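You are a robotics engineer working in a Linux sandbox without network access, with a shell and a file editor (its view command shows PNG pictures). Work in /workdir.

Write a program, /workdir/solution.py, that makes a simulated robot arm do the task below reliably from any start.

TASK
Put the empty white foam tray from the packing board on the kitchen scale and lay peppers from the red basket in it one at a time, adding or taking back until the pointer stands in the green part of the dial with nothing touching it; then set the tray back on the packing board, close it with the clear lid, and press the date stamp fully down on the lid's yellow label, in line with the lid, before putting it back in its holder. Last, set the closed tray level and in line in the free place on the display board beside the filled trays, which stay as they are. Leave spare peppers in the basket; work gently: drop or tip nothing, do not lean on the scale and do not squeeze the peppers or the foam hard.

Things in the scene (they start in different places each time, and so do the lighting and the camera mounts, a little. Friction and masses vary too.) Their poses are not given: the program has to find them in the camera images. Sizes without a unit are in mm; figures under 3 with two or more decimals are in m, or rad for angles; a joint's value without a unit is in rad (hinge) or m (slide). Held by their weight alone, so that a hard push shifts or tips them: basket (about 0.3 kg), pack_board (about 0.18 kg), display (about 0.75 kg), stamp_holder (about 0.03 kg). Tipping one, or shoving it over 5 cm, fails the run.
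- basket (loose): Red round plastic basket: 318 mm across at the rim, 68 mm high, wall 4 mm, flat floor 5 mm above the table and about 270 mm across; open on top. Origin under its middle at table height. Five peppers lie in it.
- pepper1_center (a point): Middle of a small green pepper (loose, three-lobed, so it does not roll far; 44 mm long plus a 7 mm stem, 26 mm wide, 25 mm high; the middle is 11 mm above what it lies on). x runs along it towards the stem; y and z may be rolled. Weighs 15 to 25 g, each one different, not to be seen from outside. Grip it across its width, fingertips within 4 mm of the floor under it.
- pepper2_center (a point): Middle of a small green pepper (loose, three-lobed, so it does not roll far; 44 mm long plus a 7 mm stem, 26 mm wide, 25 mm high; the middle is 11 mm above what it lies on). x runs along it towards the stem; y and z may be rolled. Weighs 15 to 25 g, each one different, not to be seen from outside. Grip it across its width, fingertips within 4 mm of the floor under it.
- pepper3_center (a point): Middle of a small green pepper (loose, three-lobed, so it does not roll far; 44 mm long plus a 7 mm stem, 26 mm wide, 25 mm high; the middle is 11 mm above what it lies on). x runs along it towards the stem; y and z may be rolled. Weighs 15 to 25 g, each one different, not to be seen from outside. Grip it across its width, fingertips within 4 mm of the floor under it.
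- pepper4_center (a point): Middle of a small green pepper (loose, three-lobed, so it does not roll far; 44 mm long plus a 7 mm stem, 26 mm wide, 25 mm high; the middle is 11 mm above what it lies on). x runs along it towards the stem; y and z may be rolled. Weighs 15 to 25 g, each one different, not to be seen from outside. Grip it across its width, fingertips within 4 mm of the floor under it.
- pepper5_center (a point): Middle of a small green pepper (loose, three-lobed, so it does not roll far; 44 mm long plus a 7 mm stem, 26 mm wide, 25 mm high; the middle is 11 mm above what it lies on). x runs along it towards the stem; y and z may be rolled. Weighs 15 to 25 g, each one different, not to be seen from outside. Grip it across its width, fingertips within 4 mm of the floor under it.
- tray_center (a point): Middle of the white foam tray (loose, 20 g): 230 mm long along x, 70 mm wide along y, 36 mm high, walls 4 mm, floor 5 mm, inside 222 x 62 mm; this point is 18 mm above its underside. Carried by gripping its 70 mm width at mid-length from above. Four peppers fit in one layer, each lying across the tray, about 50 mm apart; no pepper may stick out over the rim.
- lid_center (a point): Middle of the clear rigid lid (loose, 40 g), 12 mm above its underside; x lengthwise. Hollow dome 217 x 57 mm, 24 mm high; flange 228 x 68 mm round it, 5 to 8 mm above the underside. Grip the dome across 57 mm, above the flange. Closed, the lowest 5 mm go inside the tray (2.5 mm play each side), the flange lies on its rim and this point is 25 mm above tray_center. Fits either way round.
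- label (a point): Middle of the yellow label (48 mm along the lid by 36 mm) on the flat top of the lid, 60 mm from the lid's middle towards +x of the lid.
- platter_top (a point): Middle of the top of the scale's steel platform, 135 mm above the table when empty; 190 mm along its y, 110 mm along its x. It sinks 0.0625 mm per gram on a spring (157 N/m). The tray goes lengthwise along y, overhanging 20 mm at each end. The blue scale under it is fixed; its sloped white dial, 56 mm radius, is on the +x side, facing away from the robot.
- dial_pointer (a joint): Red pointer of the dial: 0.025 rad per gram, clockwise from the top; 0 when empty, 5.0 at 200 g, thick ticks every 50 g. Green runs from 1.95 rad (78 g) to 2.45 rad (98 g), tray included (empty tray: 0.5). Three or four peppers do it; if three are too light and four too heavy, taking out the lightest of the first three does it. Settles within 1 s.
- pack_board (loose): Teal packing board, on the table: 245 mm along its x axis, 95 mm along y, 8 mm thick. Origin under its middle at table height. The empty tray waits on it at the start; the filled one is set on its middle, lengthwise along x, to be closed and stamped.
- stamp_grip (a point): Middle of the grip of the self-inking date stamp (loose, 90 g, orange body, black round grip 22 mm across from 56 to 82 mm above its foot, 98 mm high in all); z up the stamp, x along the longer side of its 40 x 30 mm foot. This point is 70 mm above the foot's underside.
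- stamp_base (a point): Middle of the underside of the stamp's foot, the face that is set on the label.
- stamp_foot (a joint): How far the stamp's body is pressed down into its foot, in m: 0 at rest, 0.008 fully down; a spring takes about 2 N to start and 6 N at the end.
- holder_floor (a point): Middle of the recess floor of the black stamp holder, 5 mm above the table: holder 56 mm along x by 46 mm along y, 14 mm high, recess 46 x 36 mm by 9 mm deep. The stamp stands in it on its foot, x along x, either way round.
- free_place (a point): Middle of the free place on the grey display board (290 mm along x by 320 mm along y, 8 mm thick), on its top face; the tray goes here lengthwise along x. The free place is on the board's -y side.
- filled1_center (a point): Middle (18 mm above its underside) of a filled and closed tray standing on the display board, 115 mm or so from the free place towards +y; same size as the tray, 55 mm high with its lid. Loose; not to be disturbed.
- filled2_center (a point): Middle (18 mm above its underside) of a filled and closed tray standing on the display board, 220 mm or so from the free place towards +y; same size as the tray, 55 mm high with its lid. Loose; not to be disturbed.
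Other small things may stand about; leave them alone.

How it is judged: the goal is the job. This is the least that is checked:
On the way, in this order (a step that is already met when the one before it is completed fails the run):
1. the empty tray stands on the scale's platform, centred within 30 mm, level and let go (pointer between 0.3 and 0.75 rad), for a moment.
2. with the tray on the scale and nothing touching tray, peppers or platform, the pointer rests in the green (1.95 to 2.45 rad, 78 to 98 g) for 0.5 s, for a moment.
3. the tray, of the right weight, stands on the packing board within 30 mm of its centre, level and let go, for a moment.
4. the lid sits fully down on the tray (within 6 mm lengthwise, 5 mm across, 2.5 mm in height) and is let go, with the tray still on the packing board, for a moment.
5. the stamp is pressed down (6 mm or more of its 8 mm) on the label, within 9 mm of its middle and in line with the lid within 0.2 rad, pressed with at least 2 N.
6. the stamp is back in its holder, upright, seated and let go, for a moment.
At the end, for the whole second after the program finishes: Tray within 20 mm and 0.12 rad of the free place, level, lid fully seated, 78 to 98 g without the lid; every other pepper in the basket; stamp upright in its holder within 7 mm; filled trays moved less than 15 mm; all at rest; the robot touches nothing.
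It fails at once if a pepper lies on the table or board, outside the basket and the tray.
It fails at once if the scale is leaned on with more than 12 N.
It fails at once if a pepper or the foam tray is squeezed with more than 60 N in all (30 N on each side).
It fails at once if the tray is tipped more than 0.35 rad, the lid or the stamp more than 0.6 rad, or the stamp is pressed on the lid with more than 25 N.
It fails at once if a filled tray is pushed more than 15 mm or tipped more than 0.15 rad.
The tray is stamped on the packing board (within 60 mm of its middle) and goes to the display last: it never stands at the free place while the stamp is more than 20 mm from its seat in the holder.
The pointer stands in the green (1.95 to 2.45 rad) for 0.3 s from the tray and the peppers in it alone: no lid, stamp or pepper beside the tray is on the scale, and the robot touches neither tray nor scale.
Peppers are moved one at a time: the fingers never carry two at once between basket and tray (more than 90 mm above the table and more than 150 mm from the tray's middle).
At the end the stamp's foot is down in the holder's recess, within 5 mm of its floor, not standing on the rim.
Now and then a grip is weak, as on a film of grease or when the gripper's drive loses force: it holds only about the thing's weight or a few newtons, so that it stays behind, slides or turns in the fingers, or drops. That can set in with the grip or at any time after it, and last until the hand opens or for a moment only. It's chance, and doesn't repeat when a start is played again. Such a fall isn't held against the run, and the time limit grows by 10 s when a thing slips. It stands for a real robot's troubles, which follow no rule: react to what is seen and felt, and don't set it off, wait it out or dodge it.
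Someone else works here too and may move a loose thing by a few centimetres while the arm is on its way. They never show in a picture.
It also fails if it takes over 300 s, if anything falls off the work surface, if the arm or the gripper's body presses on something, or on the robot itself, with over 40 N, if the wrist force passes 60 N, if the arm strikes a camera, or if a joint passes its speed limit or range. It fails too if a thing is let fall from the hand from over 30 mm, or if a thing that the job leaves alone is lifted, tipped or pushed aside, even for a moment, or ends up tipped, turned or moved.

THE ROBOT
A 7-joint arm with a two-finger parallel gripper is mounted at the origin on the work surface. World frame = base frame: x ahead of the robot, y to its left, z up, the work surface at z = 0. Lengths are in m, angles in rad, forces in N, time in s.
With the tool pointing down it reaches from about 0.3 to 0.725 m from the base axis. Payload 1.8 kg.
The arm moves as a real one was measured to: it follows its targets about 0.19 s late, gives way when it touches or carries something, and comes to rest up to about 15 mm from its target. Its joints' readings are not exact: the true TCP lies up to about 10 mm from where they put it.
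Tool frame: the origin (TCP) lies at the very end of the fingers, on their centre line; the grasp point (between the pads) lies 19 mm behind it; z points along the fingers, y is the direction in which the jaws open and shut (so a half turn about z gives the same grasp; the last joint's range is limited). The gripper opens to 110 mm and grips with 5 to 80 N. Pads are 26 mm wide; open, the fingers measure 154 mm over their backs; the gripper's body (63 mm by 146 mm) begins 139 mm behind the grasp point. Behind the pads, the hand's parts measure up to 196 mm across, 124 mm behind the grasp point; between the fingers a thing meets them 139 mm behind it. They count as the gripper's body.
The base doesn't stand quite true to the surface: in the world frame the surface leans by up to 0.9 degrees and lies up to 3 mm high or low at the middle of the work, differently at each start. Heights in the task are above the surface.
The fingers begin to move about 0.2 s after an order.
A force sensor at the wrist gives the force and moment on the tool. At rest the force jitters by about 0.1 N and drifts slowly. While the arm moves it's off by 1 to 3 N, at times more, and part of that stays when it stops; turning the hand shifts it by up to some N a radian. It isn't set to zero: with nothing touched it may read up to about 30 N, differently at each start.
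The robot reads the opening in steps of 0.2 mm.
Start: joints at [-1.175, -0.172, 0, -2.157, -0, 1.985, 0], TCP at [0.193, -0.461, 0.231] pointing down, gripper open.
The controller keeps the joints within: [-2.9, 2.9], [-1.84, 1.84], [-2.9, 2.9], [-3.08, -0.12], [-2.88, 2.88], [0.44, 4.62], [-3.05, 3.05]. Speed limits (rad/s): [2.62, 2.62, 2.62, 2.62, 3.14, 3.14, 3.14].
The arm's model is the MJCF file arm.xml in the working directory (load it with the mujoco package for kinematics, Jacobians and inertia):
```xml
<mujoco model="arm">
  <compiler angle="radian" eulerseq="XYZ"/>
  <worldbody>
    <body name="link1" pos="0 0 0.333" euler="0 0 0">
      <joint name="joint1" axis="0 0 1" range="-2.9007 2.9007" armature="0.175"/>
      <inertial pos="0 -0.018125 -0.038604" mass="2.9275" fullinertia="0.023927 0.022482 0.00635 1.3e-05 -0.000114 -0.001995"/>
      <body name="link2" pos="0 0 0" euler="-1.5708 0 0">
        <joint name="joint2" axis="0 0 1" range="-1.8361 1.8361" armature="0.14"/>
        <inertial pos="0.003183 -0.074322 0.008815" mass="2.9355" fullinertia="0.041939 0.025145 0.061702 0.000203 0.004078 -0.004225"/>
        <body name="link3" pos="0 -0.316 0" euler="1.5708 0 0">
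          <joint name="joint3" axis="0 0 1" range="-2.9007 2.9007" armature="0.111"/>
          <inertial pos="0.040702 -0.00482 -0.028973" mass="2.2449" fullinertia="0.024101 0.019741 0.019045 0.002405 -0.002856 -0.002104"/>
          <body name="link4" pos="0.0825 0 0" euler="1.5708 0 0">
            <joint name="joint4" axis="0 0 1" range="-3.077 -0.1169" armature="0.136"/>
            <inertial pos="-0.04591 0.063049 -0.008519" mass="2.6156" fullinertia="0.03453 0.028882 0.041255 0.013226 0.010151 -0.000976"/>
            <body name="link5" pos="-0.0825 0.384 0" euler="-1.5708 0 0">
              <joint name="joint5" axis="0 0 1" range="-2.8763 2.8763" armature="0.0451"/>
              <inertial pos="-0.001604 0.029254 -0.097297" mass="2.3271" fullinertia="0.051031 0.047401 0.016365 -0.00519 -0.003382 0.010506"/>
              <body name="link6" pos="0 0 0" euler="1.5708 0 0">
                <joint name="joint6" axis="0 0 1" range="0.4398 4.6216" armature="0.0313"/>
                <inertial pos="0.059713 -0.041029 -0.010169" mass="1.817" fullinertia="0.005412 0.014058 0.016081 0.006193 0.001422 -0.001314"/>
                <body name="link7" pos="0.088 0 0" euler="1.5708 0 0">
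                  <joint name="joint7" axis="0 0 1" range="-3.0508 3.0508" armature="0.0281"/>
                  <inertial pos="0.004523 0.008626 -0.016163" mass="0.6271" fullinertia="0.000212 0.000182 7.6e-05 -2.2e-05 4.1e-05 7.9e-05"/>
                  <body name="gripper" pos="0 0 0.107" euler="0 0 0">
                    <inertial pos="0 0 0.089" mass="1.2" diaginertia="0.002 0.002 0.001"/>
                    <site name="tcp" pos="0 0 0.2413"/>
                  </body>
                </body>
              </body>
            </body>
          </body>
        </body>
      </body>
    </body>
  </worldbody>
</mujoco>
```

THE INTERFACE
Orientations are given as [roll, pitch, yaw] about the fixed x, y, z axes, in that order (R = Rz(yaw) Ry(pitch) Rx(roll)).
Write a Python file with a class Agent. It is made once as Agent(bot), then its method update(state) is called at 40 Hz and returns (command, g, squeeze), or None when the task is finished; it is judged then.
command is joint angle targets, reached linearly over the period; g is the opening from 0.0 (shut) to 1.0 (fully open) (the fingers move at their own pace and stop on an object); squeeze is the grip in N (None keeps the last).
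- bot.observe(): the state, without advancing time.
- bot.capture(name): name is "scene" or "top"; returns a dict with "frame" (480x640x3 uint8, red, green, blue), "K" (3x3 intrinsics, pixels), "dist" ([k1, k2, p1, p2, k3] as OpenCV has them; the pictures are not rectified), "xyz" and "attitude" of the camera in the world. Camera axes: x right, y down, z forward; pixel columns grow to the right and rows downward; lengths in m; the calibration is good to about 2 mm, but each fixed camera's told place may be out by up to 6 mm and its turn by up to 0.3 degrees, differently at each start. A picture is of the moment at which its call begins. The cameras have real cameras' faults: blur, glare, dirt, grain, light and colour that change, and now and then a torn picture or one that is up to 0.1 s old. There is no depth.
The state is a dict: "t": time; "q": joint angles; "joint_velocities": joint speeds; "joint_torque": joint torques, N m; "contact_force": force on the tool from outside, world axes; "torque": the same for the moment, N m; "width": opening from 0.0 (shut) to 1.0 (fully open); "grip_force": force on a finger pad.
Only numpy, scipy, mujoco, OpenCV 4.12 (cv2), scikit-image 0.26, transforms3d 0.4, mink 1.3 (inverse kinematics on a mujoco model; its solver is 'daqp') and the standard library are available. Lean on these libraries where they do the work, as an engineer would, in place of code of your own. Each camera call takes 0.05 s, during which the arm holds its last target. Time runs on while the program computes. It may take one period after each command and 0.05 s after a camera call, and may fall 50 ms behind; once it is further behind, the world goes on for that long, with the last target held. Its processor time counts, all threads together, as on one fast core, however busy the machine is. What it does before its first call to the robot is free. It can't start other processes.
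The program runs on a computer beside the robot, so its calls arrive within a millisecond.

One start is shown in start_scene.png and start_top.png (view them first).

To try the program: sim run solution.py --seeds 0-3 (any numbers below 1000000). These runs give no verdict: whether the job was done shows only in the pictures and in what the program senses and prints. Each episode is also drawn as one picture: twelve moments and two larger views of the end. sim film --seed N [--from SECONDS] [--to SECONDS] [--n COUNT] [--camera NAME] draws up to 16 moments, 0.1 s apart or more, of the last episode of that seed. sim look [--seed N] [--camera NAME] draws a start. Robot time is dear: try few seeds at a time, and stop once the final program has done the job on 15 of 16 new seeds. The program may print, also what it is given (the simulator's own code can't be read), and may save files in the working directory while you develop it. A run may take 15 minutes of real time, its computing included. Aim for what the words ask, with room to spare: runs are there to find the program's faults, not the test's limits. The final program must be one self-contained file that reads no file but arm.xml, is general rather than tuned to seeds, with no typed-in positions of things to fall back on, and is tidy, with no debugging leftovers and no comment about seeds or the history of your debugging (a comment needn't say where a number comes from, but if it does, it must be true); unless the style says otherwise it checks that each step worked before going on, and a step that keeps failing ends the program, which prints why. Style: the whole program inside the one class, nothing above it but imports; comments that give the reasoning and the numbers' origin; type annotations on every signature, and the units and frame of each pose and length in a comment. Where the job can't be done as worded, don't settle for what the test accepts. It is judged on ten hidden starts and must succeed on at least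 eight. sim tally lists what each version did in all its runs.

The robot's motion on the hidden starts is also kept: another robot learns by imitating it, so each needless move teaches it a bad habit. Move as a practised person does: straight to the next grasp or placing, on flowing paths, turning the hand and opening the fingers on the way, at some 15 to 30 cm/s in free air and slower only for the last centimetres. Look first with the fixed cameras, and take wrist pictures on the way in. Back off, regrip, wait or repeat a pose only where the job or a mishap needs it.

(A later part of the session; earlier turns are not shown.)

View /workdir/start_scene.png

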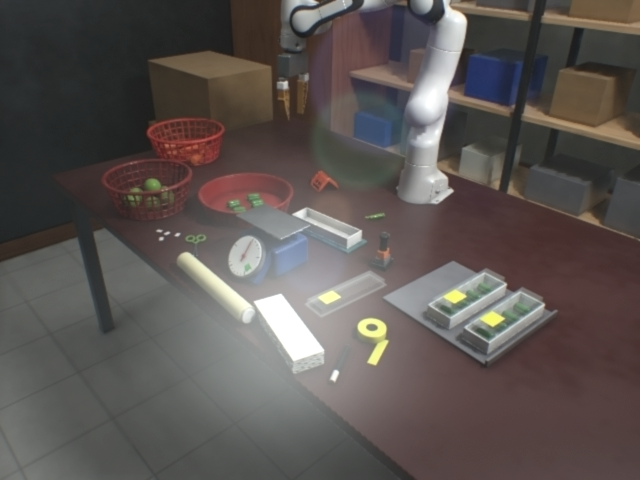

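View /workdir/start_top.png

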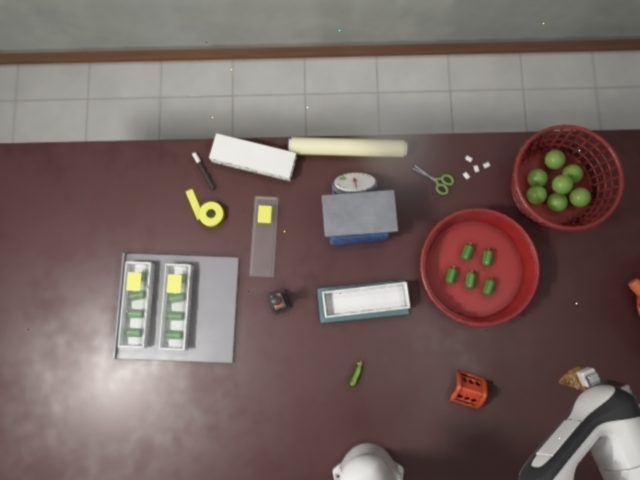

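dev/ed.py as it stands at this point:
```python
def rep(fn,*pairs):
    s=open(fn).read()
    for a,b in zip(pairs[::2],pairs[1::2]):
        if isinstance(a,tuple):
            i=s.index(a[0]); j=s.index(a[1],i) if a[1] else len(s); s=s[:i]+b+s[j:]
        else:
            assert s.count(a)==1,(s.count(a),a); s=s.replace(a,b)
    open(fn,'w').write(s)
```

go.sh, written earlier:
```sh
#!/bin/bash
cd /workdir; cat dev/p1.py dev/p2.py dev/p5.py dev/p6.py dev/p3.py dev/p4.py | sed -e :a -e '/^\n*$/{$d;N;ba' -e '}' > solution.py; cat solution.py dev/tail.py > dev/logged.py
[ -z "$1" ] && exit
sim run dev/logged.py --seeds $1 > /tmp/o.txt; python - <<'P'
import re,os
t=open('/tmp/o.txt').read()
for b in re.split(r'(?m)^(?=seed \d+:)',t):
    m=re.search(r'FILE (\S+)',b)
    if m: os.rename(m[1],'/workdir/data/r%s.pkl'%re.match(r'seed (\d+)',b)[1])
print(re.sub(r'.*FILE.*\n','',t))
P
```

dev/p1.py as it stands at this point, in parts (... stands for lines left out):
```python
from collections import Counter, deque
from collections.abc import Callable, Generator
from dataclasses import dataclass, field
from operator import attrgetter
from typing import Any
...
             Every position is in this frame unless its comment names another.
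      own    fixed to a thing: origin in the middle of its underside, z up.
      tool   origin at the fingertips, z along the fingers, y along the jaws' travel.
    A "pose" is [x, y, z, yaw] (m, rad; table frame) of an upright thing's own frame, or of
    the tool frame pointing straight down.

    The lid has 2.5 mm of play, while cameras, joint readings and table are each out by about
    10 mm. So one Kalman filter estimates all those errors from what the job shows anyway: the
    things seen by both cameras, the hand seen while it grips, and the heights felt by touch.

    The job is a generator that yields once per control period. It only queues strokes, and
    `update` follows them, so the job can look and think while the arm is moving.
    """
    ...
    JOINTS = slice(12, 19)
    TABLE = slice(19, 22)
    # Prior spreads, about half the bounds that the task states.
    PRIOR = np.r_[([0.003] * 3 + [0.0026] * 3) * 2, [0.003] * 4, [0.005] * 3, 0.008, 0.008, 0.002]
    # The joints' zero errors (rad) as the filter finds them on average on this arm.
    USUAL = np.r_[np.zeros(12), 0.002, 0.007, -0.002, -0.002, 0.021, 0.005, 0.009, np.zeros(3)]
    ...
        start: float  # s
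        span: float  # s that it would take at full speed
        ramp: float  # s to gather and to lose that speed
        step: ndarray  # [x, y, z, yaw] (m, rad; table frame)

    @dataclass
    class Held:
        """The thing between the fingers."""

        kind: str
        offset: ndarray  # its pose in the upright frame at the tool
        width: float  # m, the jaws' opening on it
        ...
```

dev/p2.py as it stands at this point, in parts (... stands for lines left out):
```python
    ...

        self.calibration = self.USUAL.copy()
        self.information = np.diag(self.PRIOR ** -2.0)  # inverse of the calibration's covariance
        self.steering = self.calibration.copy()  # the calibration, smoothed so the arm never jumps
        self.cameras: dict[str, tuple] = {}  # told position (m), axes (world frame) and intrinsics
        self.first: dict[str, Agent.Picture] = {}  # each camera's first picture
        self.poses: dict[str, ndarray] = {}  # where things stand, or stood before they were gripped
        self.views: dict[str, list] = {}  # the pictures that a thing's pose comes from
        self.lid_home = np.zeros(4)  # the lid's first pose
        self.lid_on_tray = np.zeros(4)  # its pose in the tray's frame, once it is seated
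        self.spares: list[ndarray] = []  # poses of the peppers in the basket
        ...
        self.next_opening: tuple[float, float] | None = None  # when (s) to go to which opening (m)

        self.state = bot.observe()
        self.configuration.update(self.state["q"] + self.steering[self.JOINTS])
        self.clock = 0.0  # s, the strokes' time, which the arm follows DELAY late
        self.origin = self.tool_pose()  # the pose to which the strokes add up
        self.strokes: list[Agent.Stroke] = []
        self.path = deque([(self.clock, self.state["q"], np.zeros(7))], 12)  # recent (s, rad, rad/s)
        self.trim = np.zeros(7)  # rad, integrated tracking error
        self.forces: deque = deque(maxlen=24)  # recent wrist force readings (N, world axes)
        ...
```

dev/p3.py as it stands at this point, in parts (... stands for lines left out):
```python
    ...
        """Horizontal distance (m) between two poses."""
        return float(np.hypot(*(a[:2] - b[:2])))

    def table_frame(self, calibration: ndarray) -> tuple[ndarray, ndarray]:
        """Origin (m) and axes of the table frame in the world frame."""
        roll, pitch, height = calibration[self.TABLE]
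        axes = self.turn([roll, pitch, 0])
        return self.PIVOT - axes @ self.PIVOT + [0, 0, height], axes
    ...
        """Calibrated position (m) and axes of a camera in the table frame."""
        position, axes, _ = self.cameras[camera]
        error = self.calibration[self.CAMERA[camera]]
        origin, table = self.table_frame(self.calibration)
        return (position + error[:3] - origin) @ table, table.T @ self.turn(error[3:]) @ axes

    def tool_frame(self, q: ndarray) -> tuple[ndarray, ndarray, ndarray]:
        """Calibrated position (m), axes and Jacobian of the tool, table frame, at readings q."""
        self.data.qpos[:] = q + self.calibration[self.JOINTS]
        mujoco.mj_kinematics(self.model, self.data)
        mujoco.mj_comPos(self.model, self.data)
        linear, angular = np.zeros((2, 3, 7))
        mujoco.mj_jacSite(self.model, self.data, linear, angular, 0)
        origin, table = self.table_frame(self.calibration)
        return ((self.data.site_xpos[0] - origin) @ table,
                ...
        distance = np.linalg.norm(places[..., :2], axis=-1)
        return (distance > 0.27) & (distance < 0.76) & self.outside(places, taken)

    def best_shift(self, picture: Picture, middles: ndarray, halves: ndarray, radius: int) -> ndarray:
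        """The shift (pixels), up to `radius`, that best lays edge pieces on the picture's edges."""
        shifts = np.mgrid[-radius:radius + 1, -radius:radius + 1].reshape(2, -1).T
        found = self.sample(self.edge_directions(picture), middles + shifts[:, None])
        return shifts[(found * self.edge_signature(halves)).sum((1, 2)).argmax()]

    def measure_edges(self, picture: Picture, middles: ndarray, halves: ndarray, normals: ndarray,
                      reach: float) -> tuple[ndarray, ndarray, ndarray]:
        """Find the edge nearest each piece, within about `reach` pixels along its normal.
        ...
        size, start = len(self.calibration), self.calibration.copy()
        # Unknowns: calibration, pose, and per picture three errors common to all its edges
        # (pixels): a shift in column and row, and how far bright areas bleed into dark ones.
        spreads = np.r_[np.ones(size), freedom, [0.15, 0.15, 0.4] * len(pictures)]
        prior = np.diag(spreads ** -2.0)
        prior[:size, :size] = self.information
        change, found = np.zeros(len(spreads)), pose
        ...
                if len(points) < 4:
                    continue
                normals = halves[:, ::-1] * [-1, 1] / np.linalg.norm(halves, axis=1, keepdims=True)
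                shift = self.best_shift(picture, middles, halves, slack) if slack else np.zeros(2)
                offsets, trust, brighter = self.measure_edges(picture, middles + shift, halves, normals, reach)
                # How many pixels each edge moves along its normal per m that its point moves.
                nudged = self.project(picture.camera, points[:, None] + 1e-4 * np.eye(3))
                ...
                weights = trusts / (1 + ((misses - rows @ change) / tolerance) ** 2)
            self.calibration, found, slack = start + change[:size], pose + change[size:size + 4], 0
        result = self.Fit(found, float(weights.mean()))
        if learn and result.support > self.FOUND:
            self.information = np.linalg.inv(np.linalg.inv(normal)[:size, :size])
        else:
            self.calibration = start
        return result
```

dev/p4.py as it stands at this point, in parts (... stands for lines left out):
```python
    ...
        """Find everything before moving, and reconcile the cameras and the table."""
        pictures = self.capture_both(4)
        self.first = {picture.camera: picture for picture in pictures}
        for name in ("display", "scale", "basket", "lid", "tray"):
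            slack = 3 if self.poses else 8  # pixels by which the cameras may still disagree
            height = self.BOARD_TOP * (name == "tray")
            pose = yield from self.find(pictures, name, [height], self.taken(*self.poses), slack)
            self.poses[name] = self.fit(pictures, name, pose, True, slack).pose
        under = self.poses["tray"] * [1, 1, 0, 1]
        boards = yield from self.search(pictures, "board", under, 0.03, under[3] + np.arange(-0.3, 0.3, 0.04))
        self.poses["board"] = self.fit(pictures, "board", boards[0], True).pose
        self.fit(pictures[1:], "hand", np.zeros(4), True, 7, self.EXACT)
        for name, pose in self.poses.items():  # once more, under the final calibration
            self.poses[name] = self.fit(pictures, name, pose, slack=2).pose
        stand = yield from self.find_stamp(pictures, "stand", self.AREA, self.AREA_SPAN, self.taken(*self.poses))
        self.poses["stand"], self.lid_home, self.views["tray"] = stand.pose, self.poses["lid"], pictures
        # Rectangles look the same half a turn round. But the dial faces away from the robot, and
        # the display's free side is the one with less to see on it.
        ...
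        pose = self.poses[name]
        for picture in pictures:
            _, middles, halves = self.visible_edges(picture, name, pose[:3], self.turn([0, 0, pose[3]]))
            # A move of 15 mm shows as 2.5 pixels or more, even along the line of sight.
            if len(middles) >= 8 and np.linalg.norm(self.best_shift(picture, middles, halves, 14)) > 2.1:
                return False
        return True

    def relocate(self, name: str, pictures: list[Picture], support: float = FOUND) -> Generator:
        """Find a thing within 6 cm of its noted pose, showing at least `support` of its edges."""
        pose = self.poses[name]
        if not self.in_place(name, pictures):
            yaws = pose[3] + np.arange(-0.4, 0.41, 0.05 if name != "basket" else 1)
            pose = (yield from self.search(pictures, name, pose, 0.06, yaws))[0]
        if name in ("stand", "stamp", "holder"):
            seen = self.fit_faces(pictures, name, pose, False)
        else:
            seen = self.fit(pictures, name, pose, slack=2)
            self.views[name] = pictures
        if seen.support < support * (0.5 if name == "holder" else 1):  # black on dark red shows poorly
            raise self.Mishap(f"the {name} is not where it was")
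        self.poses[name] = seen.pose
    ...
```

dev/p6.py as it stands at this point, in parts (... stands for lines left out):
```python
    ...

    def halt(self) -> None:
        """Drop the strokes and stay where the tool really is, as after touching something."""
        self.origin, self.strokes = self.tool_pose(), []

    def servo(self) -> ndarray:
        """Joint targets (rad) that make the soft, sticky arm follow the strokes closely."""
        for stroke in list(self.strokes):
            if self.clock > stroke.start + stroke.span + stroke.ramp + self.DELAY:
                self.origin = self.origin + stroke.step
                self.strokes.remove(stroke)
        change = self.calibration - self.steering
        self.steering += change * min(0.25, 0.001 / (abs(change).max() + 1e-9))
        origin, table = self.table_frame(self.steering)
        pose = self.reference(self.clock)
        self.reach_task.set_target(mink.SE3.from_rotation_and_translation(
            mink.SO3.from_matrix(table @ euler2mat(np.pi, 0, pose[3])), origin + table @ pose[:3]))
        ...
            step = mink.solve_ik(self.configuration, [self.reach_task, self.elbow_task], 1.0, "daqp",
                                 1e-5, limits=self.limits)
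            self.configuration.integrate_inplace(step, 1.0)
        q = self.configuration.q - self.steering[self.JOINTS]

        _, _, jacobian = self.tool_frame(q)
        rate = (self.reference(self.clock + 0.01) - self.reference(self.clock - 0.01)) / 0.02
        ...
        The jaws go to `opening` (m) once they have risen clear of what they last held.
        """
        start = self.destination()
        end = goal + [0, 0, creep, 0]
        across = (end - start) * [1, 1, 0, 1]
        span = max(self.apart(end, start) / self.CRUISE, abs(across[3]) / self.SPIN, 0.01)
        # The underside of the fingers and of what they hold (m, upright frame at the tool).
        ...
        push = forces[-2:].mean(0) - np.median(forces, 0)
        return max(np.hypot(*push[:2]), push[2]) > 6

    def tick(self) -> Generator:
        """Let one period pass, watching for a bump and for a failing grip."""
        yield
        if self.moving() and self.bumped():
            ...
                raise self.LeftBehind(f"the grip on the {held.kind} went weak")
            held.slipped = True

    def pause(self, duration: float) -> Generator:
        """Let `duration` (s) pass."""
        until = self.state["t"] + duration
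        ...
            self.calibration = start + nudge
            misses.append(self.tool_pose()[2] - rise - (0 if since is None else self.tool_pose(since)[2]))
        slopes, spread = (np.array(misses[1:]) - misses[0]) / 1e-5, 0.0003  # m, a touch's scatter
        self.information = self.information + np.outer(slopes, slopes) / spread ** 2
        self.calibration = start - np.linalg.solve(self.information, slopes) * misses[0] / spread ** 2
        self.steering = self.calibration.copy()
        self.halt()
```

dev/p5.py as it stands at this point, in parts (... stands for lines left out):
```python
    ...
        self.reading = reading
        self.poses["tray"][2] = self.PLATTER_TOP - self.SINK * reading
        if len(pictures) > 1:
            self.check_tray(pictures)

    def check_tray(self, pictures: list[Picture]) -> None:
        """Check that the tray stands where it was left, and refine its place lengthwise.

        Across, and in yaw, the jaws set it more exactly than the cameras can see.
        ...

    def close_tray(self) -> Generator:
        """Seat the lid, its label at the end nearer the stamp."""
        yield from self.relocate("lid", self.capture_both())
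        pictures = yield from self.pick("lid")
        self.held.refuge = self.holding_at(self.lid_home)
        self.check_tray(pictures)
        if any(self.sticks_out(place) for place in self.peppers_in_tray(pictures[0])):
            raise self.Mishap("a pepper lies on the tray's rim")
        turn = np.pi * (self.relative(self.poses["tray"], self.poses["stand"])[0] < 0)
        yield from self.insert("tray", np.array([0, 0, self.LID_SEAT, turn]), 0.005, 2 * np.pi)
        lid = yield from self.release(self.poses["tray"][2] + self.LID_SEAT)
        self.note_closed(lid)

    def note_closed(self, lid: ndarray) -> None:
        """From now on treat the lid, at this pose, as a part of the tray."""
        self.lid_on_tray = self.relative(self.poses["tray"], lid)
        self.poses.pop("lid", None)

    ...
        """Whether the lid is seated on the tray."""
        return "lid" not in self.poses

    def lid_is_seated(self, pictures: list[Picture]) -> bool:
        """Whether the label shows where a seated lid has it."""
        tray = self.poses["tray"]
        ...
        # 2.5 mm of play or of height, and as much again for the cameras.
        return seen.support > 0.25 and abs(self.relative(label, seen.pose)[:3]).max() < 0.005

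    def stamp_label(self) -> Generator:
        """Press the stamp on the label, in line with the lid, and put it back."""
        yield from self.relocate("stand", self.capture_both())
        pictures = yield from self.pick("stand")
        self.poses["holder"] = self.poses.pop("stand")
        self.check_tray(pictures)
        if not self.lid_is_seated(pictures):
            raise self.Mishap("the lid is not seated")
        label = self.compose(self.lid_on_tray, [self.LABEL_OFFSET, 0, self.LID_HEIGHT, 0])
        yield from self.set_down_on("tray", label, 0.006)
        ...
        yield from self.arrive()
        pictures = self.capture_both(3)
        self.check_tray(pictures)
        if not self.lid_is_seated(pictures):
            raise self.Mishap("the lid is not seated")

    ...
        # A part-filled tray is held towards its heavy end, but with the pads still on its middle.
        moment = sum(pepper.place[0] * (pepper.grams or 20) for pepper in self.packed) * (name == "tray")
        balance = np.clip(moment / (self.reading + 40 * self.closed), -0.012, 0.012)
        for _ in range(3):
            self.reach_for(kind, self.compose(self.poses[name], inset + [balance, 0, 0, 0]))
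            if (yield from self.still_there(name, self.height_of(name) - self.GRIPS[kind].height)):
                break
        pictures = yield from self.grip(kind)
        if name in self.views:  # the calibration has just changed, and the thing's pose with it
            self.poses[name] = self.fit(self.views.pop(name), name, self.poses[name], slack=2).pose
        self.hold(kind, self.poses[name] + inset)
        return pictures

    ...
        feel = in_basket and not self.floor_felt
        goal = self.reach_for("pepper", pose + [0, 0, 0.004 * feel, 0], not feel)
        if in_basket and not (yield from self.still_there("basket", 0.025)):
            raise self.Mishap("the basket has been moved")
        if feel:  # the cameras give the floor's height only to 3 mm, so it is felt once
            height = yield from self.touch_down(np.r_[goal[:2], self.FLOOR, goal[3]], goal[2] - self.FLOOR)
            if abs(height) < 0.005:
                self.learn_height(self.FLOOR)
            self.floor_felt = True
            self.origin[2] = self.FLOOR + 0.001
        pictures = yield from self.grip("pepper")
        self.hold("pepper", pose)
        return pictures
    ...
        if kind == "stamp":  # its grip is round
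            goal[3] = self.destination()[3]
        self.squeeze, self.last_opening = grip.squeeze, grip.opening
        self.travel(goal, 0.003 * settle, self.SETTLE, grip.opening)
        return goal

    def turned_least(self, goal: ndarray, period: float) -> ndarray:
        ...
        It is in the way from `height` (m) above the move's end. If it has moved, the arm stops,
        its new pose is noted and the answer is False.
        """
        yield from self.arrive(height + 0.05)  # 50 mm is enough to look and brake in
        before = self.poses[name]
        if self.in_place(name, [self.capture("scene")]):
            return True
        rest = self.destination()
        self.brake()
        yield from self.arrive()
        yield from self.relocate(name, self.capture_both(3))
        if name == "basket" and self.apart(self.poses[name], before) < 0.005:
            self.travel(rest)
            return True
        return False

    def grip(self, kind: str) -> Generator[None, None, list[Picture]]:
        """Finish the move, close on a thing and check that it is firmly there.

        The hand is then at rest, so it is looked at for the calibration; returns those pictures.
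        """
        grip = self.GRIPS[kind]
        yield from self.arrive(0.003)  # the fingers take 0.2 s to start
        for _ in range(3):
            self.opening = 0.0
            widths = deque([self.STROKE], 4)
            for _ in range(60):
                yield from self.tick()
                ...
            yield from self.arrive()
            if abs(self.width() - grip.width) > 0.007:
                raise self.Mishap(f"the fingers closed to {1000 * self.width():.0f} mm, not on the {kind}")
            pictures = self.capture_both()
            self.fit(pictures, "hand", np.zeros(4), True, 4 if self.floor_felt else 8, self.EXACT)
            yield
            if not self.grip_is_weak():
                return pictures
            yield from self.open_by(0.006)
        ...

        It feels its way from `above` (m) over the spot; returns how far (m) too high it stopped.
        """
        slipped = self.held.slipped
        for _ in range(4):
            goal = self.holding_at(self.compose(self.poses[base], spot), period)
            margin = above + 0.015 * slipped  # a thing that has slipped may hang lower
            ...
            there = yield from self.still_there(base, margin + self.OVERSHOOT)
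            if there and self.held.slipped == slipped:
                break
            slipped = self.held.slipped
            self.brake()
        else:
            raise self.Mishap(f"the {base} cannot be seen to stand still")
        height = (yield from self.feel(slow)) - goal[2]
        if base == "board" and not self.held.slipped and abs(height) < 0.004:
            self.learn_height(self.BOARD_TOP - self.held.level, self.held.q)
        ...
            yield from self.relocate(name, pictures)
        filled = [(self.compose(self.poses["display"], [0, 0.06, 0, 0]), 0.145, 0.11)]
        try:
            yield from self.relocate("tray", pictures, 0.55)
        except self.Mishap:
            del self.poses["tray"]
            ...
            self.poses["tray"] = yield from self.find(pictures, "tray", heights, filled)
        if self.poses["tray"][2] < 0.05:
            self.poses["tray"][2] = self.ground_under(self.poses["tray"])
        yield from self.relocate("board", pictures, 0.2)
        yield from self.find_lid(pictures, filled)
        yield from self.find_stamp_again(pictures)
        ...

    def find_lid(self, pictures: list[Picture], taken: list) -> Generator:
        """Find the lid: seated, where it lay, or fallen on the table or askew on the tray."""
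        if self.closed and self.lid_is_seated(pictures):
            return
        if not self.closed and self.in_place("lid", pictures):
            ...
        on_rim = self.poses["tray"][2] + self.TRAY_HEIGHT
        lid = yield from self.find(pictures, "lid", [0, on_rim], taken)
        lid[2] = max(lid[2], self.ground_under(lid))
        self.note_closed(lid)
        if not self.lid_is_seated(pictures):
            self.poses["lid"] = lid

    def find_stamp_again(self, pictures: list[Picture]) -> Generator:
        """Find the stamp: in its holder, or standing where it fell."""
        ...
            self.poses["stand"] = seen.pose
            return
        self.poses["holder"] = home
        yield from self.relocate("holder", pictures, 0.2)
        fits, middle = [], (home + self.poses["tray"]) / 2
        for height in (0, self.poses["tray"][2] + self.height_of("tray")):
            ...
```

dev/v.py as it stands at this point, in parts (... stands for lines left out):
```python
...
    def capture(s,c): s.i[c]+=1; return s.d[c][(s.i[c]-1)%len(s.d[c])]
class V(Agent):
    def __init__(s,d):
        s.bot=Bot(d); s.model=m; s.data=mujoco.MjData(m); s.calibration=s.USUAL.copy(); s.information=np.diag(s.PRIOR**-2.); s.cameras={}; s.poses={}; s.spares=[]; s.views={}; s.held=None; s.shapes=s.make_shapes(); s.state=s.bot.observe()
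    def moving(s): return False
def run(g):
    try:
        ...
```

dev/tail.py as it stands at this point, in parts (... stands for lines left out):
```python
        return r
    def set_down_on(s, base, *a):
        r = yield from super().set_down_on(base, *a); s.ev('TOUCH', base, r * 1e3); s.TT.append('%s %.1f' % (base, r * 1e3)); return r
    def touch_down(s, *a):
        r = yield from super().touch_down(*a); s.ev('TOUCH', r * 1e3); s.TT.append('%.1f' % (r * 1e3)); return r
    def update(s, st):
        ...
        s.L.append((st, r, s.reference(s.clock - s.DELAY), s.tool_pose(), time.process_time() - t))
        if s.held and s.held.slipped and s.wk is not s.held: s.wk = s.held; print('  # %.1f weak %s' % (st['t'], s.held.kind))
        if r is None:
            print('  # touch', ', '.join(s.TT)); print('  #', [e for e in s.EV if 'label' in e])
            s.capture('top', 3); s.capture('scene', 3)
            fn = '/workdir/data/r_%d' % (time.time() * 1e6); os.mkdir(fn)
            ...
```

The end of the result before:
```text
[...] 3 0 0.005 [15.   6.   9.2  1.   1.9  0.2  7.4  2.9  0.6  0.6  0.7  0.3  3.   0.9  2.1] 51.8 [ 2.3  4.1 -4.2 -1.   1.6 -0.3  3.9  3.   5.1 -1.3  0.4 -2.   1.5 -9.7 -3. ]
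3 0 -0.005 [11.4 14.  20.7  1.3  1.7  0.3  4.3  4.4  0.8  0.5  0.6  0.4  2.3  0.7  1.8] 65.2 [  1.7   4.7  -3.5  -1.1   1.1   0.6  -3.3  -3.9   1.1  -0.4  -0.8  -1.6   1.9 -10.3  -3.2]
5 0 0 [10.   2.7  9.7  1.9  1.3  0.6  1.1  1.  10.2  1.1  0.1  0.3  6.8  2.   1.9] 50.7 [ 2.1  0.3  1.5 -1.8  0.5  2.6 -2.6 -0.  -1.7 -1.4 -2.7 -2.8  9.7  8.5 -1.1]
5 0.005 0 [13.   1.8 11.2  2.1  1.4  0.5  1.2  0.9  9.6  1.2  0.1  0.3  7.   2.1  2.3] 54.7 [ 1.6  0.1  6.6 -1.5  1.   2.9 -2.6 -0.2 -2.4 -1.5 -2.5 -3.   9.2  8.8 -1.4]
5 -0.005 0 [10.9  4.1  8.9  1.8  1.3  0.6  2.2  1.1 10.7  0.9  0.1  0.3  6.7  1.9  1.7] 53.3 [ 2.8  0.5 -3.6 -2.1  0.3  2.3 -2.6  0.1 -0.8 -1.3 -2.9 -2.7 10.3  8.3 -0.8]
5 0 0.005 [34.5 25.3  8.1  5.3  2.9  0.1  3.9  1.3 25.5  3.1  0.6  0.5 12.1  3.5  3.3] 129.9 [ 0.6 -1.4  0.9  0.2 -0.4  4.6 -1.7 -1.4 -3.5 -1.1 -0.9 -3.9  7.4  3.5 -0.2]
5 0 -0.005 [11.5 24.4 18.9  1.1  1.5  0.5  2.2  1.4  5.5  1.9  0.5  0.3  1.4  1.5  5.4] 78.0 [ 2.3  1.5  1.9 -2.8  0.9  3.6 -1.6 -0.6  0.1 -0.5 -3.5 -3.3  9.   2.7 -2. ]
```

```bash
cd /workdir/dev; export OMP_NUM_THREADS=1; python - <<'E'
from ed import rep
rep('p1.py','[0.0026] * 3','[0.0035] * 3','dataclass, field','dataclass, field, replace')
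rep('p2.py','        self.steering = self.calibration.copy()  # the calibration, smoothed so the arm never jumps\n','','self.steering[self.JOINTS]','self.calibration[self.JOINTS]',
"        self.views: dict[str, list] = {}  # the pictures that a thing's pose comes from\n",'',
('        self.path = deque','        self.trim'),'''        self.path: deque = deque(maxlen=12)  # the latest times, joint angles and speeds asked for
        self.ease = np.zeros(7)  # rad, a fading offset that starts each path where the arm really is
''')
rep('p3.py','table_frame(self, calibration: ndarray)','table_frame(self)','height = calibration[self.TABLE]','height = self.calibration[self.TABLE]',
'''        spreads = np.r_[np.ones(size), freedom, [0.15, 0.15, 0.4] * len(pictures)]
''','''        # From the side, thin rims and lit walls mislead, so the top view has the say on a pose.
        shifts = [0.15 if learn or picture.camera == "top" else 0.5 for picture in pictures]
        spreads = np.r_[np.ones(size), freedom, np.ravel([(shift, shift, 0.4) for shift in shifts])]
''',
('    def best_shift','    def measure_edges'),'''    def shift_scores(self, picture: Picture, middles: ndarray, halves: ndarray,
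                     radius: int) -> tuple[ndarray, ndarray]:
        """All shifts up to `radius` (pixels), and how well each lays edge pieces on the picture."""
        shifts = np.mgrid[-radius:radius + 1, -radius:radius + 1].reshape(2, -1).T
        signature = self.edge_signature(halves)
        # Rare directions count extra, or a long thing could slide lengthwise unnoticed.
        weights = ((signature @ signature.T > 0.8).sum(1) + 2) ** -0.5
        scores = (self.sample(self.edge_directions(picture), middles + shifts[:, None]) * signature).sum(2) @ weights
        return shifts, cv2.GaussianBlur(scores.reshape(2 * radius + 1, -1), (0, 0), 0.8).ravel()

''',
'''                shift = self.best_shift(picture, middles, halves, slack) if slack else np.zeros(2)
''','''                shift = np.zeros(2)
                if slack:
                    shifts, scores = self.shift_scores(picture, middles, halves, slack)
                    shift = shifts[scores.argmax()]
''',
('        if learn and result','        return result'),'''        learnt, self.calibration = self.calibration, start
        if learn and result.support > self.FOUND:
            self.recalibrate(learnt, np.linalg.inv(np.linalg.inv(normal)[:size, :size]))
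''')
s=open('p3.py').read().replace('self.table_frame(self.calibration)','self.table_frame()')+'''    def recalibrate(self, calibration: ndarray, information: ndarray) -> None:
        """Adopt a better calibration while at rest; noted poses keep their place in the top picture."""
        old_eye, old_axes = self.camera_frame("top")
        self.calibration, self.information = calibration, information
        eye, axes = self.camera_frame("top")
        turn = axes @ old_axes.T
        noted = [(pose, self.shapes[name].edges[0, 0, 2]) for name, pose in self.poses.items()]
        for pose, height in noted + [(pose, 0.0) for pose in self.spares + self.strays]:
            point = pose[:3] + [0, 0, height]
            ray = turn @ (point - old_eye)
            pose[:2] = (eye + ray * (point[2] - eye[2]) / ray[2])[:2]
            pose[3] += turn[1, 0]
        self.halt()

'''; open('p3.py','w').write(s)
rep('p4.py','''            self.poses[name] = self.fit(pictures, name, pose, True, slack).pose
''','''            self.poses[name] = pose
            self.fit(pictures, name, pose, True, slack, freedom)
''','''        for name in ("display", "scale", "basket", "lid", "tray"):
''','''        freedom = (0.01, 0.01, 0.0007, 0.2)  # lighting makes things look up to 1 mm high or low
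        for name in ("display", "scale", "basket", "lid", "tray"):
''','''self.fit(pictures, "board", boards[0], True).pose
''','''boards[0]
        self.fit(pictures, "board", boards[0], True, 0, freedom)
''','''self.lid_home, self.views["tray"] = stand.pose, self.poses["lid"], pictures''','''self.lid_home = stand.pose, self.poses["lid"].copy()''',
'            self.views[name] = pictures\n','',
('            # A move of 15 mm','        return True'),'''            if len(middles) >= 8:
                shifts, scores = self.shift_scores(picture, middles, halves, 14)
                # In logged pictures this ratio was over 0.95, and mostly under 0.9 if 18 mm off.
                if scores[abs(shifts).max(1) <= 1].max() < 0.93 * scores.max():
                    return False
''',''', support: float = FOUND) -> Generator:
        """Find a thing within 6 cm of its noted pose, showing at least `support` of its edges."""''',''') -> Generator:
        """Find a thing within 6 cm and 0.4 rad of its noted pose."""''','< support * (0.5','< self.FOUND * (0.5',
'np.arange(-0.4, 0.41, 0.05 if name != "basket" else 1)','(np.zeros(1) if name == "basket" else np.arange(-0.4, 0.41, 0.05))')
rep('p6.py',('        change = self.calibration','        pose = self.reference'),'        origin, table = self.table_frame()\n',
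'''        q = self.configuration.q - self.steering[self.JOINTS]
''','''        q = self.configuration.q - self.calibration[self.JOINTS]
        if not self.path:
            self.ease = self.state["q"] - q
            self.path.append((self.clock - self.PERIOD, self.state["q"], np.zeros(7)))
        if self.moving():
            self.ease *= 0.9
        q += self.ease
''','''self.tool_pose(), []
''','''self.tool_pose(), []
        self.path.clear()
        self.forces.extend([self.state["contact_force"]] * self.forces.maxlen)  # no bump any more
''',
'''        end = goal + [0, 0, creep, 0]
''','''        if self.apart(start, goal) < 0.008:  # already there: never rise just to creep down again
            creep = min(creep, max(start[2] - goal[2], 0))
        end = goal + [0, 0, creep, 0]
''',
('        self.information = self.information + np.outer',None),'''        information = self.information + np.outer(slopes, slopes) / spread ** 2
        self.calibration = start
        self.recalibrate(start - np.linalg.solve(information, slopes) * misses[0] / spread ** 2, information)

''')
rep('p5.py','        self.origin = self.tool_pose()\n','',
('        if name in self.views','        self.hold(kind'),'',
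'''        yield from self.relocate("lid", self.capture_both())
''','''        pictures = self.capture_both()
        if not self.in_place("lid", pictures):
            yield from self.relocate("lid", pictures)
''',
'''        self.note_closed(lid)

''','''        self.note_closed(lid)
        if self.lid_misfit(self.capture_both()) > self.LID_TOLERANCE:
            raise self.Mishap("the lid is not seated")

''',
('    def lid_is_seated','    def stamp_label'),'''    def lid_misfit(self, pictures: list[Picture]) -> float:
        """How far (m) the label shows from where a seated lid has it; 0 if glare or the arm hides it."""
        seat = self.compose(self.poses["tray"], [0, 0, self.LID_SEAT, self.nearest(0, self.lid_on_tray[3])])
        label = self.compose(seat, [self.LABEL_OFFSET, 0, self.LID_HEIGHT, 0])
        yellows = []
        for picture in pictures:
            red, green, blue = cv2.split(picture.pixels)
            yellow = np.minimum(red, green) - blue
            near = self.sample(yellow, self.project(picture.camera, self.grid(label, (15, 15), 0.003)))
            edges, _, _ = self.visible_edges(picture, "label", label[:3], self.turn([0, 0, label[3]]))
            if len(edges) >= 8:
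                if np.percentile(near, 92) - np.median(near) > max(3 * picture.grain, 8):
                    yellows.append(replace(picture, pixels=cv2.merge([yellow] * 3), directions=None))
                elif self.sample(blue, self.project(picture.camera, label[None, None, :3])) < 225:
                    return np.inf  # in plain view, and not yellow
        if not yellows:
            return 0.0
        seen = self.fit(yellows, "label", label, slack=10, freedom=(0.01, 0.01, 0.01, 0.01))
        return abs(self.relative(label, seen.pose)[:3]).max()

''',
'''        yield from self.relocate("stand", self.capture_both())
''','',
'''        self.check_tray(pictures)
        if not self.lid_is_seated(pictures):
            raise self.Mishap("the lid is not seated")
        label''','''        label''','pictures = yield from self.pick("stand")','yield from self.pick("stand")',
'''        if not self.lid_is_seated(pictures):
            raise''','''        if self.lid_misfit(pictures) > self.LID_TOLERANCE:
            raise''',
'if self.closed and self.lid_is_seated(pictures):','if self.closed and self.lid_misfit(pictures) < self.LID_TOLERANCE:',
'if not self.lid_is_seated(pictures):\n            self.poses','if self.apart(lid, self.poses["tray"]) > 0.004 or self.lid_misfit(pictures) > 0.004:\n            self.poses',
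'self.relocate("tray", pictures, 0.55)','self.relocate("tray", pictures)','self.relocate("board", pictures, 0.2)','self.relocate("board", pictures)','self.relocate("holder", pictures, 0.2)','self.relocate("holder", pictures)',
'''            if abs(height) < 0.005:
                self.learn_height(self.FLOOR)
            self.floor_felt = True
            self.origin[2] = self.FLOOR + 0.001
''','''            if abs(height) < 0.006:
                self.learn_height(self.FLOOR)
            self.floor_felt = True
            self.queue([0, 0, 0.0015, 0], 0.01, 0.15)  # so that the fingers close freely
''',
'''        self.travel(goal, 0.003 * settle, self.SETTLE, grip.opening)
''','''        if abs((goal - self.destination()) * [1, 1, 1, 0.1]).max() > 0.006:  # else it is a mere regrip
            self.travel(goal, 0.003 * settle, self.SETTLE, grip.opening)
''',
('        yield from self.arrive(height + 0.05)','    def grip('),'''        yield from self.arrive(height + 0.05)  # 50 mm is enough to look and brake in
        if self.in_place(name, [self.capture("scene")]):
            return True
        self.brake()
        yield from self.arrive()
        before = self.poses[name]
        yield from self.relocate(name, self.capture_both(3))
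        if self.apart(self.poses[name], before) < 0.007:  # a false alarm, and the older view was clearer
            self.poses[name] = before
        elif name == "basket" or (self.held and self.held.kind == "lid"):
            raise self.Mishap(f"the {name} has been moved")  # the arm hides what must be seen anew
        return False

''',
('        for _ in range(3):\n            self.reach_for','        pictures = yield from self.grip(kind)'),'''        self.reach_for(kind, self.compose(self.poses[name], inset + [balance, 0, 0, 0]))
        if not (yield from self.still_there(name, self.height_of(name) - self.GRIPS[kind].height)):
            self.reach_for(kind, self.compose(self.poses[name], inset + [balance, 0, 0, 0]))
''',
'''            raise self.Mishap("the basket has been moved")
''','''            self.travel(goal)
''',
('        slipped = self.held.slipped\n        for','        height = (yield from self.feel'),'''        for glance in (True, False):
            slipped = self.held.slipped
            goal = self.holding_at(self.compose(self.poses[base], spot), period)
            margin = above + 0.015 * slipped  # a thing that has slipped may hang lower
            slow = self.come_down(goal, margin)
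            if glance:
                if (yield from self.still_there(base, margin + self.OVERSHOOT)) and self.held.slipped == slipped:
                    break
                self.brake()
''',
'''        yield from self.arrive(0.003)  # the fingers take 0.2 s to start
''','''        while any(stroke.end > self.clock + 0.08 for stroke in self.strokes):  # the fingers start 0.2 s late
            yield from self.tick()
''','''            self.opening = 0.0
''','''            self.opening, self.next_opening = 0.0, None
''')
rep('p6.py','stroke.start + stroke.span + stroke.ramp + self.DELAY','stroke.end + self.DELAY')
rep('p1.py','''(m, rad; table frame)

''','''(m, rad; table frame)

        @property
        def end(self) -> float:
            """When (s) it is over."""
            return self.start + self.span + self.ramp

''')
rep('v.py','s.views={};','s.strays=[];','    def moving(s)','    def halt(s): pass\n    def moving(s)')
rep('tail.py',"; print('  #', [e for e in s.EV if 'label' in e])","",'    def touch_down','''    def lid_misfit(s, p):
        r = super().lid_misfit(p); s.TT.append('(label %.1f)' % (r * 1e3)); return r
    def touch_down''')
E
time ./go.sh 4,7,8,11
```

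```text
seed 4: ran (55.34 s, 2.49 s of it while the program computed)
  peaks (forces smoothed over 0.04 s; joint_speed as a share of its limit): {'wrist_N': 5.24, 'joint_speed': 0.54}
  printed:
    Traceback (most recent call last):
      File "/workdir/dev/logged.py", line 1889, in update
        try: r = super().update(st)
                 ~~~~~~~~~~~~~~^^^^
      File "/workdir/dev/logged.py", line 228, in update
        next(self.job)
        ~~~~^^^^^^^^^^
      File "/workdir/dev/logged.py", line 253, in run
        yield from step()
      File "/workdir/dev/logged.py", line 444, in close_tray
        if self.lid_misfit(self.capture_both()) > self.LID_TOLERANCE:
                                                  ^^^^^^^^^^^^^^^^^^
    AttributeError: 'Agent' object has no attribute 'LID_TOLERANCE'
    
      # touch 2.1, -0.4, board 0.6, tray -0.3, (label 2.2)
seed 7: ran (46.66 s, 2.26 s of it while the program computed)
  peaks (forces smoothed over 0.04 s; joint_speed as a share of its limit): {'wrist_N': 4.96, 'joint_speed': 0.65}
  printed:
    Traceback (most recent call last):
      File "/workdir/dev/logged.py", line 1889, in update
        try: r = super().update(st)
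                 ~~~~~~~~~~~~~~^^^^
      File "/workdir/dev/logged.py", line 228, in update
        next(self.job)
        ~~~~^^^^^^^^^^
      File "/workdir/dev/logged.py", line 253, in run
        yield from step()
      File "/workdir/dev/logged.py", line 444, in close_tray
        if self.lid_misfit(self.capture_both()) > self.LID_TOLERANCE:
                                                  ^^^^^^^^^^^^^^^^^^
    AttributeError: 'Agent' object has no attribute 'LID_TOLERANCE'
    
      # touch 0.7, board -2.2, tray 0.7, (label 0.3)
seed 8: ran (65.48 s, 4.83 s of it while the program computed)
  peaks (forces smoothed over 0.04 s; joint_speed as a share of its limit): {'wrist_N': 2.21, 'joint_speed': 0.46}
  printed:
    17.4 s, fill_tray: the tray is not where it was left.
    35.5 s, fill_tray: the tray is not where it was left.
    41.2 s, fill_tray: the tray is not where it was left.
    47.7 s, fill_tray: the tray is not where it was left.
    53.5 s, fill_tray: the tray is not where it was left.
    59.9 s, fill_tray: the tray is not where it was left.
    Giving up: fill_tray keeps failing: the tray is not where it was left.
      # touch 1.9
seed 11: ran (67.75 s, 6.62 s of it while the program computed)
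  peaks (forces smoothed over 0.04 s; joint_speed as a share of its limit): {'wrist_N': 4.7, 'joint_speed': 0.58}
  printed:
    5.3 s, put_tray_on_scale: the grip on the tray went weak.
    19.1 s, fill_tray: the tray is not where it was left.
      # 21.8 not in place: display
      # 21.8 not in place: tray
      # 21.8 not in place: holder
    46.3 s, put_stamp_away: the fingers closed to 14 mm, not on the stamp.
      # 48.7 not in place: tray
    58.1 s, close_tray: the tray is not where it was left.
      # 58.4 weak lid
      # 61.5 not in place: tray
      # 61.5 not in place: board
      # 62.5 not in place: board
      # 62.5 not in place: holder
      # 63.7 not in place: tray
      # 63.7 not in place: board
      # 63.7 not in place: holder
    Giving up: a pepper is missing.
      # touch 0.9, board -2.7
seed 4 drawn, picture: /workdir/pics/film_36_4.png
seed 7 drawn, picture: /workdir/pics/film_36_7.png
seed 8 drawn, picture: /workdir/pics/film_36_8.png
seed 11 drawn, picture: /workdir/pics/film_36_11.png
4 run


real	2m26.039s
user	0m0.068s
sys	0m0.040s
```

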